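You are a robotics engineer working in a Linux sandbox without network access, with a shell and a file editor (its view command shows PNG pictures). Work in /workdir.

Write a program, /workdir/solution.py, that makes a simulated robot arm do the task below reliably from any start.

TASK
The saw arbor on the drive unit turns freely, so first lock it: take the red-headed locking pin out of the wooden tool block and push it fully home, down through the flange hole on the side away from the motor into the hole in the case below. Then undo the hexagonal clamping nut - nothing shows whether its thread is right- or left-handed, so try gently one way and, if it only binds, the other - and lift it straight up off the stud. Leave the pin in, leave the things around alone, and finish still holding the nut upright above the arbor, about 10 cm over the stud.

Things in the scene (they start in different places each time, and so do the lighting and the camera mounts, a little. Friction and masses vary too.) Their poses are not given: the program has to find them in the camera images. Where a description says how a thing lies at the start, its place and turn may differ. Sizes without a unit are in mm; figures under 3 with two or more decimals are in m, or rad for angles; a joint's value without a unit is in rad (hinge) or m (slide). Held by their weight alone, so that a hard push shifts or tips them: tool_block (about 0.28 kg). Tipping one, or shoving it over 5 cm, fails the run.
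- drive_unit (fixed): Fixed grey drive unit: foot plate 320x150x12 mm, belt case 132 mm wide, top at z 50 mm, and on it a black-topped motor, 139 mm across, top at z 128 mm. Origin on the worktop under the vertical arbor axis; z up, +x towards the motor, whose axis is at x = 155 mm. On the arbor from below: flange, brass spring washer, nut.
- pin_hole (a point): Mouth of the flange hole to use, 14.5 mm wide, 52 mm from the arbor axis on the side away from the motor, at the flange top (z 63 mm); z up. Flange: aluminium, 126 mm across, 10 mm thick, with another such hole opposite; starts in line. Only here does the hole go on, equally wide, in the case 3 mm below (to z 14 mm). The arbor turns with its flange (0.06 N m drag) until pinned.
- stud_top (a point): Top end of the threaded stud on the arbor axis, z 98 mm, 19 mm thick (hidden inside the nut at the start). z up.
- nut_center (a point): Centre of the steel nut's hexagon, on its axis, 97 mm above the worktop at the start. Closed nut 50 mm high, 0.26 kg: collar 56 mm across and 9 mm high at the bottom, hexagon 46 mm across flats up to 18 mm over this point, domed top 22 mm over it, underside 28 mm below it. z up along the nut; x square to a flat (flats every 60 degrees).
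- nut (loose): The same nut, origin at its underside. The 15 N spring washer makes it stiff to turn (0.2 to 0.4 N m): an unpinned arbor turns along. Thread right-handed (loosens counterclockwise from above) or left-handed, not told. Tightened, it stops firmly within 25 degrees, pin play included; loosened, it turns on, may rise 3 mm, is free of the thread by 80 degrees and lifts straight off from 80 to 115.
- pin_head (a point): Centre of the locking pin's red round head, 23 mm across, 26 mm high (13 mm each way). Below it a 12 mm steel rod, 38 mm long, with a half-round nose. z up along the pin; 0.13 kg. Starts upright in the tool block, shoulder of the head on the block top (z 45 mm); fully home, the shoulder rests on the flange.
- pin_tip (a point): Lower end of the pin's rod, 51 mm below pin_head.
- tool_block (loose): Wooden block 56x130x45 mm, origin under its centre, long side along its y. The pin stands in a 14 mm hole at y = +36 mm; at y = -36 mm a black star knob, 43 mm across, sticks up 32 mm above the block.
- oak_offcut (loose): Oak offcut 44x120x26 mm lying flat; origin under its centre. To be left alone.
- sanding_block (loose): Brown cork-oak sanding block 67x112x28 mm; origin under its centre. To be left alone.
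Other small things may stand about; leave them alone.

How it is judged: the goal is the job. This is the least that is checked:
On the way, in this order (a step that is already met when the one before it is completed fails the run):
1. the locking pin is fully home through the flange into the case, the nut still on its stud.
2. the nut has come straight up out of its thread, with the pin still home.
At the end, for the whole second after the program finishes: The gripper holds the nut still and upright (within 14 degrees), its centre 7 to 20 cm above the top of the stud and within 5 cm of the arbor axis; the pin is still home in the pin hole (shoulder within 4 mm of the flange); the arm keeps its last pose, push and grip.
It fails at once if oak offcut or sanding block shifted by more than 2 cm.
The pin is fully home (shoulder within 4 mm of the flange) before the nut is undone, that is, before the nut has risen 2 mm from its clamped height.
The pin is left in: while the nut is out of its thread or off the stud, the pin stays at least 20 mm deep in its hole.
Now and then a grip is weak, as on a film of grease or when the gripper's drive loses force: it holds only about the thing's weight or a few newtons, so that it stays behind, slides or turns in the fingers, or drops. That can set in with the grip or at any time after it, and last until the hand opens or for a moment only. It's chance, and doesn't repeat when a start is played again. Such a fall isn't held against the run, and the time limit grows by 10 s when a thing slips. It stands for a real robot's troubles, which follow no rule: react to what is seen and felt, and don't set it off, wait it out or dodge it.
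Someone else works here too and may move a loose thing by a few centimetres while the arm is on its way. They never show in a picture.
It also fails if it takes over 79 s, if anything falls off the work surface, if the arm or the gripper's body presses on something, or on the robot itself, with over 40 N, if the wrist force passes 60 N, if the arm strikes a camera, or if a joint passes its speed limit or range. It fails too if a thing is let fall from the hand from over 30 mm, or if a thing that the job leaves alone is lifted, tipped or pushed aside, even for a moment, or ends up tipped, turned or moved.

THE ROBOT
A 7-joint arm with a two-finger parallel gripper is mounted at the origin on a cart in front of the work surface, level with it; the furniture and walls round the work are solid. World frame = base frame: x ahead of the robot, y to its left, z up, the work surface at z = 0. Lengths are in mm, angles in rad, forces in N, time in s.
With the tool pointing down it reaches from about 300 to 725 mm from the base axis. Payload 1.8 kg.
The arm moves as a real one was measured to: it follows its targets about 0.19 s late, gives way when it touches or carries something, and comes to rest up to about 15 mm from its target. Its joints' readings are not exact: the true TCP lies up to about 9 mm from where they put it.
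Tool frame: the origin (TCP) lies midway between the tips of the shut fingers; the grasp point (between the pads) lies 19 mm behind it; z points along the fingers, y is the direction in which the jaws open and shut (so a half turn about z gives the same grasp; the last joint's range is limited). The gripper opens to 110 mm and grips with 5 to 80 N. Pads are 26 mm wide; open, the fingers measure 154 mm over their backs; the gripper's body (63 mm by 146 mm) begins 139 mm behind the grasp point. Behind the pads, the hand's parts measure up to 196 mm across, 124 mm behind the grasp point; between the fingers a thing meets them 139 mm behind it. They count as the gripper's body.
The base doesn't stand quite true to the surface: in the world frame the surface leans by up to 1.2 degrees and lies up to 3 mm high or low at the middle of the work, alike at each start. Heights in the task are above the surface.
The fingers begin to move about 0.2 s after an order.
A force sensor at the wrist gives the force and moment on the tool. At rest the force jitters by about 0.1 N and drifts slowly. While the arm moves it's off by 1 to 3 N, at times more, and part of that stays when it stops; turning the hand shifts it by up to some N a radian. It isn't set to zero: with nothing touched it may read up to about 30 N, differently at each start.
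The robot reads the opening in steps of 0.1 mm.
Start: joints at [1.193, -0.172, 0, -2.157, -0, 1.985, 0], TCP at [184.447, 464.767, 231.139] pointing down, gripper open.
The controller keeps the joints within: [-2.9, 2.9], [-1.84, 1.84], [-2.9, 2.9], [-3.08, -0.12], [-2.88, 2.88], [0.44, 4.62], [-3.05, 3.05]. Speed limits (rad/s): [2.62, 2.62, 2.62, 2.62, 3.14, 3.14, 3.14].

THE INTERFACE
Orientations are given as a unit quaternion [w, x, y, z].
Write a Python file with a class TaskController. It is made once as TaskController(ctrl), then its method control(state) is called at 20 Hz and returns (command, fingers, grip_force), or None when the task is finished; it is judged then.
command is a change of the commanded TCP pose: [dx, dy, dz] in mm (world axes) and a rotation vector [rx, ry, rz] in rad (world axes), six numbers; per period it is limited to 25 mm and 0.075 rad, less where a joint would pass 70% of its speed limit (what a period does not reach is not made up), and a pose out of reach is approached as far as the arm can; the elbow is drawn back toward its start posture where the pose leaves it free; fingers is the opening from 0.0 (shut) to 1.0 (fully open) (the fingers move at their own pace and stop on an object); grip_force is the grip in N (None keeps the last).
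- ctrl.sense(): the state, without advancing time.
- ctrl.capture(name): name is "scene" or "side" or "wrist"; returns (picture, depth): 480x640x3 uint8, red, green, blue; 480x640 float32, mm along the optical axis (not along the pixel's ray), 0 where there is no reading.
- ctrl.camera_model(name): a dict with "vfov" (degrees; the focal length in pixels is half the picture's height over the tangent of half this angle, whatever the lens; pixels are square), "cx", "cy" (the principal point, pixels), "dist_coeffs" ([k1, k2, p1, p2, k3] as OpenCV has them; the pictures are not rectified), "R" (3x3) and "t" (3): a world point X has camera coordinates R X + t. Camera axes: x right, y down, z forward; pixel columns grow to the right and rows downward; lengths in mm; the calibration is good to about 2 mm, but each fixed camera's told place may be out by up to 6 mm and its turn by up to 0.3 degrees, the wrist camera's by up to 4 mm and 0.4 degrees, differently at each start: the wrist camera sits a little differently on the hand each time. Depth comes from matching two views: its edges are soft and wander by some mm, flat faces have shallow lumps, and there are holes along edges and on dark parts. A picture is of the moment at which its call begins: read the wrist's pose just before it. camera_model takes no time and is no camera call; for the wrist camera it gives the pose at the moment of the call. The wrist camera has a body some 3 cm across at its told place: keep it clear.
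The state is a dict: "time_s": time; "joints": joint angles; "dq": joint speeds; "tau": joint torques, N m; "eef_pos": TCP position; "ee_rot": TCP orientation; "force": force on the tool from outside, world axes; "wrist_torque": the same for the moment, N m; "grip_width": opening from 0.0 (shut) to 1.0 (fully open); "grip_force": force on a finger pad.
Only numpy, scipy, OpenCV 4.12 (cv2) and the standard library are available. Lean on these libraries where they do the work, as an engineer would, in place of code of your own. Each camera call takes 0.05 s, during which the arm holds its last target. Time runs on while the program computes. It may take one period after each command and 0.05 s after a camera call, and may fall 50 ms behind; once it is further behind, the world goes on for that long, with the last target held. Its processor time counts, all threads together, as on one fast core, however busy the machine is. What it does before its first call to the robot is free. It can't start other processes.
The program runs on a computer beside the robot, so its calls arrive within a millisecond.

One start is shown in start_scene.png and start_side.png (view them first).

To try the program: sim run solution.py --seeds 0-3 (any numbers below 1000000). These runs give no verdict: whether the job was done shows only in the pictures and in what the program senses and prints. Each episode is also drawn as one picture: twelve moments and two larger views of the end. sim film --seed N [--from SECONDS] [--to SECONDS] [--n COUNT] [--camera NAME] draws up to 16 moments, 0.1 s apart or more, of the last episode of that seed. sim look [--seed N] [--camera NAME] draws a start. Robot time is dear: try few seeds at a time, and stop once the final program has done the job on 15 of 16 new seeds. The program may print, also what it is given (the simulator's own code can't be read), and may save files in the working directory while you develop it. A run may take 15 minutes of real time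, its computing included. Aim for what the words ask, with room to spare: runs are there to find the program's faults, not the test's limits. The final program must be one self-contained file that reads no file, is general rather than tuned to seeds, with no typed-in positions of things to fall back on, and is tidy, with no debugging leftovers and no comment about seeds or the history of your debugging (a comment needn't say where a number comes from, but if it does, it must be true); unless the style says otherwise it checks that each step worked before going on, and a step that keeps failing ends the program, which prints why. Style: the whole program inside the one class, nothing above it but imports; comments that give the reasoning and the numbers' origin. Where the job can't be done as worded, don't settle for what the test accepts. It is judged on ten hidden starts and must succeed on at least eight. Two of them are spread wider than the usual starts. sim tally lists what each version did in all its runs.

```bash
cd /workdir; ls -la; sim --help; nproc; python3 -V
```

View /workdir/start_scene.png

View /workdir/start_side.png

```text
total 816
drwxr-xr-x  3 agent agent   4096 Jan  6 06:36 .
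drwxr-xr-x 23 root  root    4096 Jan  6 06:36 ..
drwxr-xr-x  2 agent agent   4096 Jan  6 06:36 pics
-rw-r--r--  1 agent agent 406364 Jan  1  1970 start_scene.png
-rw-r--r--  1 agent agent 411742 Jan  1  1970 start_side.png
usage: sim [-h] {run,look,film,tally} ...

positional arguments:
  {run,look,film,tally}

options:
  -h, --help            show this help message and exit
4
Python 3.13.15
```

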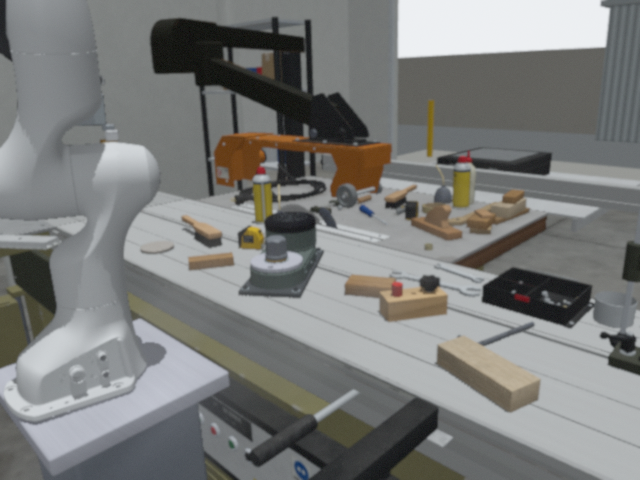

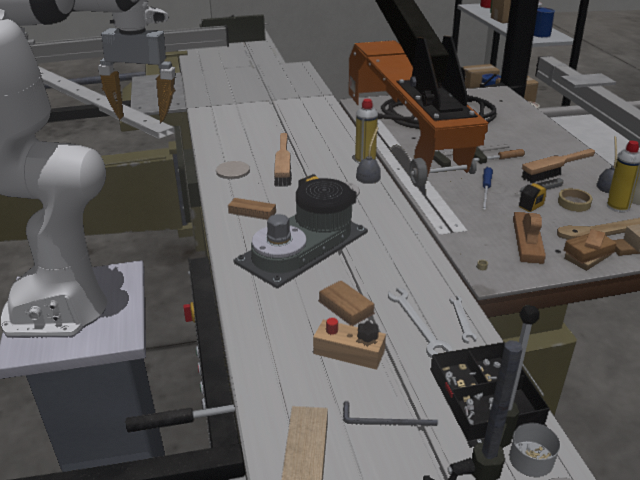

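```bash
cd /workdir; for c in run look film tally; do sim $c --help; done; ls pics; for s in 1 2 3; do sim look --seed $s --camera side; done; sim look --seed 1 --camera wrist; python3 -c "import scipy,numpy,cv2;print(scipy.__version__,numpy.__version__); import matplotlib"
```

```text
usage: sim run [-h] [--seeds SEEDS] [--film] program

positional arguments:
  program

options:
  -h, --help     show this help message and exit
  --seeds SEEDS
  --film
usage: sim look [-h] [--seed SEED] [--camera CAMERA]

options:
  -h, --help       show this help message and exit
  --seed SEED
  --camera CAMERA
usage: sim film [-h] [--seed SEED] [--from START] [--to STOP] [--n N]
                [--camera CAMERA]

options:
  -h, --help       show this help message and exit
  --seed SEED
  --from START
  --to STOP
  --n N
  --camera CAMERA
usage: sim tally [-h] [program]

positional arguments:
  program

options:
  -h, --help  show this help message and exit
picture: /workdir/pics/look_1.png
picture: /workdir/pics/look_2.png
picture: /workdir/pics/look_3.png
picture: /workdir/pics/look_4.png
1.16.1 2.3.5
Traceback (most recent call last):
  File "<string>", line 1, in <module>
    import scipy,numpy,cv2;print(scipy.__version__,numpy.__version__); import matplotlib
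                                                                       ^^^^^^^^^^^^^^^^^
ModuleNotFoundError: No module named 'matplotlib'
```

View /workdir/pics/look_1.png

View /workdir/pics/look_2.png

View /workdir/pics/look_3.png

View /workdir/pics/look_4.png

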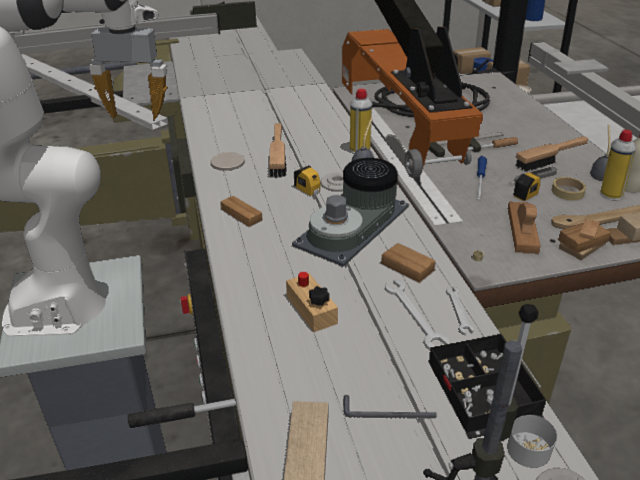

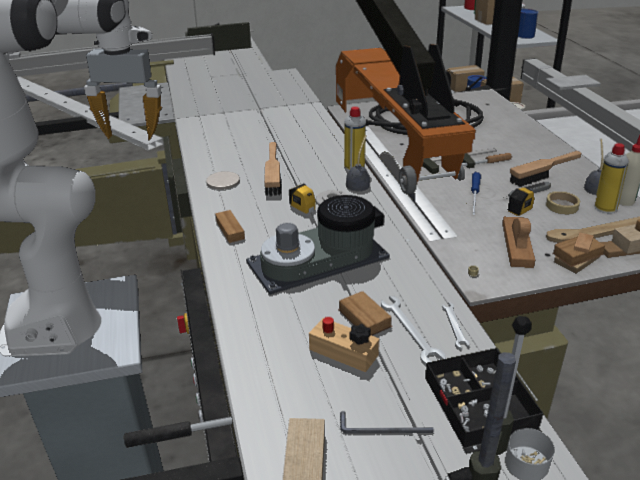

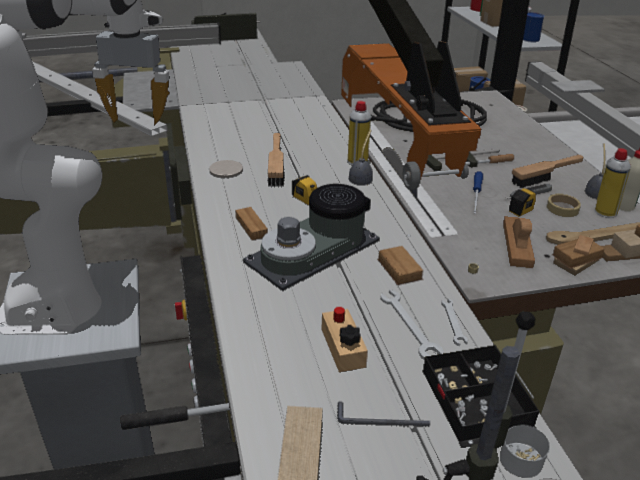

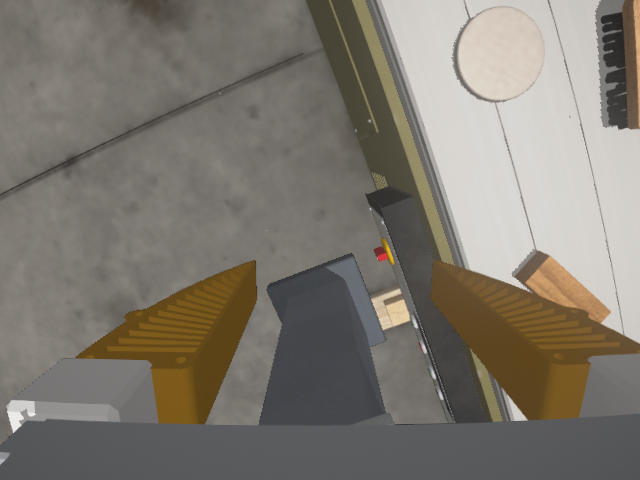

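```bash
cd /workdir; mkdir -p data; cat > p0.py <<'E'
import numpy as np, pickle, time, os
class TaskController:
    def __init__(s,ctrl):
        s.c=ctrl
    def control(s,st):
        d={'st':st}
        for n in ('scene','side','wrist'):
            d[n]=(s.c.camera_model(n),)+tuple(s.c.capture(n))
        print(st); print({n:d[n][0] for n in ('scene','side','wrist')})
        k=len([f for f in os.listdir('data') if f.startswith('s')])
        pickle.dump(d,open('data/s%d_%d.pkl'%(k,int(time.time()*1000)%100000),'wb'))
        return None
E
time sim run p0.py --seeds 0-3; ls data
```

```text
seed 0: ran (1.45 s)
  peaks (forces smoothed over 0.04 s; joint_speed as a share of its limit): {'wrist_N': 0.03, 'joint_speed': 0.0}
  printed:
    {'time_s': 0.0, 'joints': array([ 1.19298987e+00, -1.72472787e-01, -5.91831993e-04, -2.15576541e+00,
           -2.79820259e-08,  1.98526161e+00,  1.93672328e-05]), 'dq': array([-0.00262275, -0.00070573, -0.00224464,  0.00017101,  0.00118002,
            0.00368151,  0.00051663]), 'tau': array([-1.40134454e-01, -2.68966742e+01, -2.83462977e-01,  2.48608436e+01,
            7.51136463e-01,  2.55321454e+00, -5.52128673e-03]), 'eef_pos': array([184.92256372, 465.18732804, 231.97963425]), 'ee_rot': array([-5.94806938e-04,  8.27478438e-01,  5.61496627e-01,  7.86111349e-04]), 'force': array([  5.76749126,  11.19020026, -18.75028808]), 'wrist_torque': array([ 0.26831985, -0.35577371, -0.13151892]), 'grip_force': 0.0, 'grip_width': 0.9995294117647058}
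    {'scene': {'vfov': 50.021564181345035, 'cx': 322.3876513936363, 'cy': 237.14637505711943, 'dist_coeffs': array([-0.03809724,  0.        ,  0.        ,  0.        ,  0.        ]), 'R': array([[ 0.70037882, -0.71266363, -0.03975001],
           [-0.23234047, -0.17497013, -0.95676714],
           [ 0.67489808,  0.67933497, -0.28812597]]), 't': array([-387.35961857,  210.42903496,  909.68925906])}, 'side': {'vfov': 40.130487901544605, 'cx': 318.4499280172266, 'cy': 244.12593788263604, 'dist_coeffs': array([-0.11777881,  0.        ,  0.        ,  0.        ,  0.        ]), 'R': array([[ 0.9654622 , -0.25911888, -0.0272055 ],
           [-0.16376402, -0.52230904, -0.83688387],
           [ 0.20264273,  0.81243503, -0.54670399]]), 't': array([-533.10725529,  164.14973351, 1401.72450137])}, 'wrist': {'vfov': 66.0714752420058, 'cx': 316.5811304563931, 'cy': 241.35677701199012, 'dist_coeffs': array([-0.06601323,  0.        ,  0.        ,  0.        ,  0.        ]), 'R': array([[ 0.92903309, -0.36999427, -0.00132759],
           [-0.36104298, -0.90732987,  0.21540769],
           [-0.08090417, -0.19964155, -0.9765233 ]]), 't': array([ 20.54558842, 460.55536934, 566.3002765 ])}}
seed 1: ran (1.45 s)
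  peaks (forces smoothed over 0.04 s; joint_speed as a share of its limit): {'wrist_N': 0.03, 'joint_speed': 0.0}
  printed:
    {'time_s': 0.0, 'joints': array([ 1.19300227e+00, -1.72461420e-01, -6.09129128e-04, -2.15577776e+00,
            3.47572301e-06,  1.98529441e+00, -5.14827212e-06]), 'dq': array([-0.0022511 ,  0.00023813,  0.00260427,  0.00236969,  0.00149905,
            0.00175235,  0.00124476]), 'tau': array([-1.39221582e-01, -2.68898816e+01, -2.80197508e-01,  2.48689295e+01,
            7.57187259e-01,  2.55582339e+00, -5.62764120e-03]), 'eef_pos': array([184.9253698 , 465.1916006 , 231.97100645]), 'ee_rot': array([-5.99900926e-04,  8.27473250e-01,  5.61504265e-01,  7.88149560e-04]), 'force': array([  1.69543765, -10.59302238,  -4.83299388]), 'wrist_torque': array([-0.11714468,  0.03298884, -0.12822391]), 'grip_force': 0.0, 'grip_width': 0.9995294117647058}
    {'scene': {'vfov': 50.021564181345035, 'cx': 322.3876513936363, 'cy': 237.14637505711943, 'dist_coeffs': array([-0.03809724,  0.        ,  0.        ,  0.        ,  0.        ]), 'R': array([[ 0.70312317, -0.71096581, -0.01205922],
           [-0.21433505, -0.19573925, -0.95694652],
           [ 0.6779958 ,  0.67543598, -0.29001369]]), 't': array([-395.7944111 ,  207.63650772,  885.50302329])}, 'side': {'vfov': 40.130487901544605, 'cx': 318.4499280172266, 'cy': 244.12593788263604, 'dist_coeffs': array([-0.11777881,  0.        ,  0.        ,  0.        ,  0.        ]), 'R': array([[ 0.96975126, -0.24355089, -0.01629305],
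           [-0.15218763, -0.55108157, -0.82045599],
           [ 0.19084399,  0.79811782, -0.57147748]]), 't': array([-540.99367221,  136.6311833 , 1415.70917232])}, 'wrist': {'vfov': 66.0714752420058, 'cx': 316.5811304563931, 'cy': 241.35677701199012, 'dist_coeffs': array([-0.06601323,  0.        ,  0.        ,  0.        ,  0.        ]), 'R': array([[ 0.92903309, -0.36999427, -0.00132759],
           [-0.36104298, -0.90732987,  0.21540769],
           [-0.08090417, -0.19964155, -0.9765233 ]]), 't': array([ 20.54394795, 460.55536199, 566.29963193])}}
seed 2: ran (1.45 s)
  peaks (forces smoothed over 0.04 s; joint_speed as a share of its limit): {'wrist_N': 0.03, 'joint_speed': 0.0}
  printed:
    {'time_s': 0.0, 'joints': array([ 1.19301897e+00, -1.72460996e-01, -6.01151998e-04, -2.15576657e+00,
           -1.00184817e-05,  1.98530436e+00,  3.11760864e-06]), 'dq': array([ 0.00150309,  0.00125217,  0.00138329, -0.00168184,  0.0011853 ,
            0.00045555,  0.00045913]), 'tau': array([-1.40256996e-01, -2.68961164e+01, -2.90349644e-01,  2.48607695e+01,
            7.52997379e-01,  2.55367555e+00, -1.28686001e-02]), 'eef_pos': array([184.92065691, 465.20229099, 231.97697521]), 'ee_rot': array([-6.00051202e-04,  8.27467147e-01,  5.61513241e-01,  8.00564461e-04]), 'force': array([ -0.43028094,  -4.09820009, -16.07105167]), 'wrist_torque': array([ 0.14562555,  0.22250697, -0.06182116]), 'grip_force': 0.0, 'grip_width': 0.9995294117647058}
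    {'scene': {'vfov': 50.021564181345035, 'cx': 322.3876513936363, 'cy': 237.14637505711943, 'dist_coeffs': array([-0.03809724,  0.        ,  0.        ,  0.        ,  0.        ]), 'R': array([[ 0.70511424, -0.70907617, -0.00498861],
           [-0.21281684, -0.2049064 , -0.95536504],
           [ 0.67640439,  0.67470316, -0.29538577]]), 't': array([-395.42198387,  197.05132249,  915.32042904])}, 'side': {'vfov': 40.130487901544605, 'cx': 318.4499280172266, 'cy': 244.12593788263604, 'dist_coeffs': array([-0.11777881,  0.        ,  0.        ,  0.        ,  0.        ]), 'R': array([[ 0.96851175, -0.2480331 , -0.02155407],
           [-0.15181674, -0.51975059, -0.84072053],
           [ 0.19732378,  0.81751997, -0.54104013]]), 't': array([-547.41442911,  186.16222693, 1409.59184298])}, 'wrist': {'vfov': 66.0714752420058, 'cx': 316.5811304563931, 'cy': 241.35677701199012, 'dist_coeffs': array([-0.06601323,  0.        ,  0.        ,  0.        ,  0.        ]), 'R': array([[ 0.92903309, -0.36999427, -0.00132759],
           [-0.36104298, -0.90732987,  0.21540769],
           [-0.08090417, -0.19964155, -0.9765233 ]]), 't': array([ 20.54143723, 460.55688835, 566.29958724])}}
seed 3: ran (1.45 s)
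  peaks (forces smoothed over 0.04 s; joint_speed as a share of its limit): {'wrist_N': 0.03, 'joint_speed': 0.0}
  printed:
    {'time_s': 0.0, 'joints': array([ 1.19300694e+00, -1.72463227e-01, -6.13540075e-04, -2.15576798e+00,
            2.01688925e-05,  1.98528788e+00,  7.02863854e-06]), 'dq': array([ 1.76445414e-04,  1.75377009e-03, -6.41349451e-04, -1.09009101e-03,
           -4.60138820e-05, -1.72321279e-03,  1.27698899e-04]), 'tau': array([-1.33360697e-01, -2.68932157e+01, -2.86803282e-01,  2.48545661e+01,
            7.52820782e-01,  2.55761817e+00, -4.20998833e-03]), 'eef_pos': array([184.92152259, 465.19536676, 231.97596306]), 'ee_rot': array([-6.07961996e-04,  8.27478460e-01,  5.61496582e-01,  7.85731014e-04]), 'force': array([ 5.25905817, -0.06024109,  0.41476851]), 'wrist_torque': array([-4.33038128e-05, -7.25458962e-02, -4.07156166e-02]), 'grip_force': 0.0, 'grip_width': 0.9995294117647058}
    {'scene': {'vfov': 50.021564181345035, 'cx': 322.3876513936363, 'cy': 237.14637505711943, 'dist_coeffs': array([-0.03809724,  0.        ,  0.        ,  0.        ,  0.        ]), 'R': array([[ 0.72040206, -0.69334186,  0.01726084],
           [-0.18913489, -0.22033901, -0.95691103],
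           [ 0.66726971,  0.68609605, -0.28986782]]), 't': array([-386.42445781,  200.06547404,  906.70377409])}, 'side': {'vfov': 40.130487901544605, 'cx': 318.4499280172266, 'cy': 244.12593788263604, 'dist_coeffs': array([-0.11777881,  0.        ,  0.        ,  0.        ,  0.        ]), 'R': array([[ 0.97095615, -0.23858695,  0.01790062],
           [-0.11783953, -0.54199027, -0.83208197],
           [ 0.20822586,  0.8058057 , -0.55436375]]), 't': array([-550.7730545 ,  135.61469155, 1409.66874122])}, 'wrist': {'vfov': 66.0714752420058, 'cx': 316.5811304563931, 'cy': 241.35677701199012, 'dist_coeffs': array([-0.06601323,  0.        ,  0.        ,  0.        ,  0.        ]), 'R': array([[ 0.92903309, -0.36999427, -0.00132759],
           [-0.36104298, -0.90732987,  0.21540769],
           [-0.08090417, -0.19964155, -0.9765233 ]]), 't': array([ 20.54435828, 460.55549056, 566.29987303])}}
4 run
s0_35569.pkl
s1_35644.pkl
s2_35754.pkl
s3_36605.pkl

real	0m7.321s
user	0m0.022s
sys	0m0.011s
```

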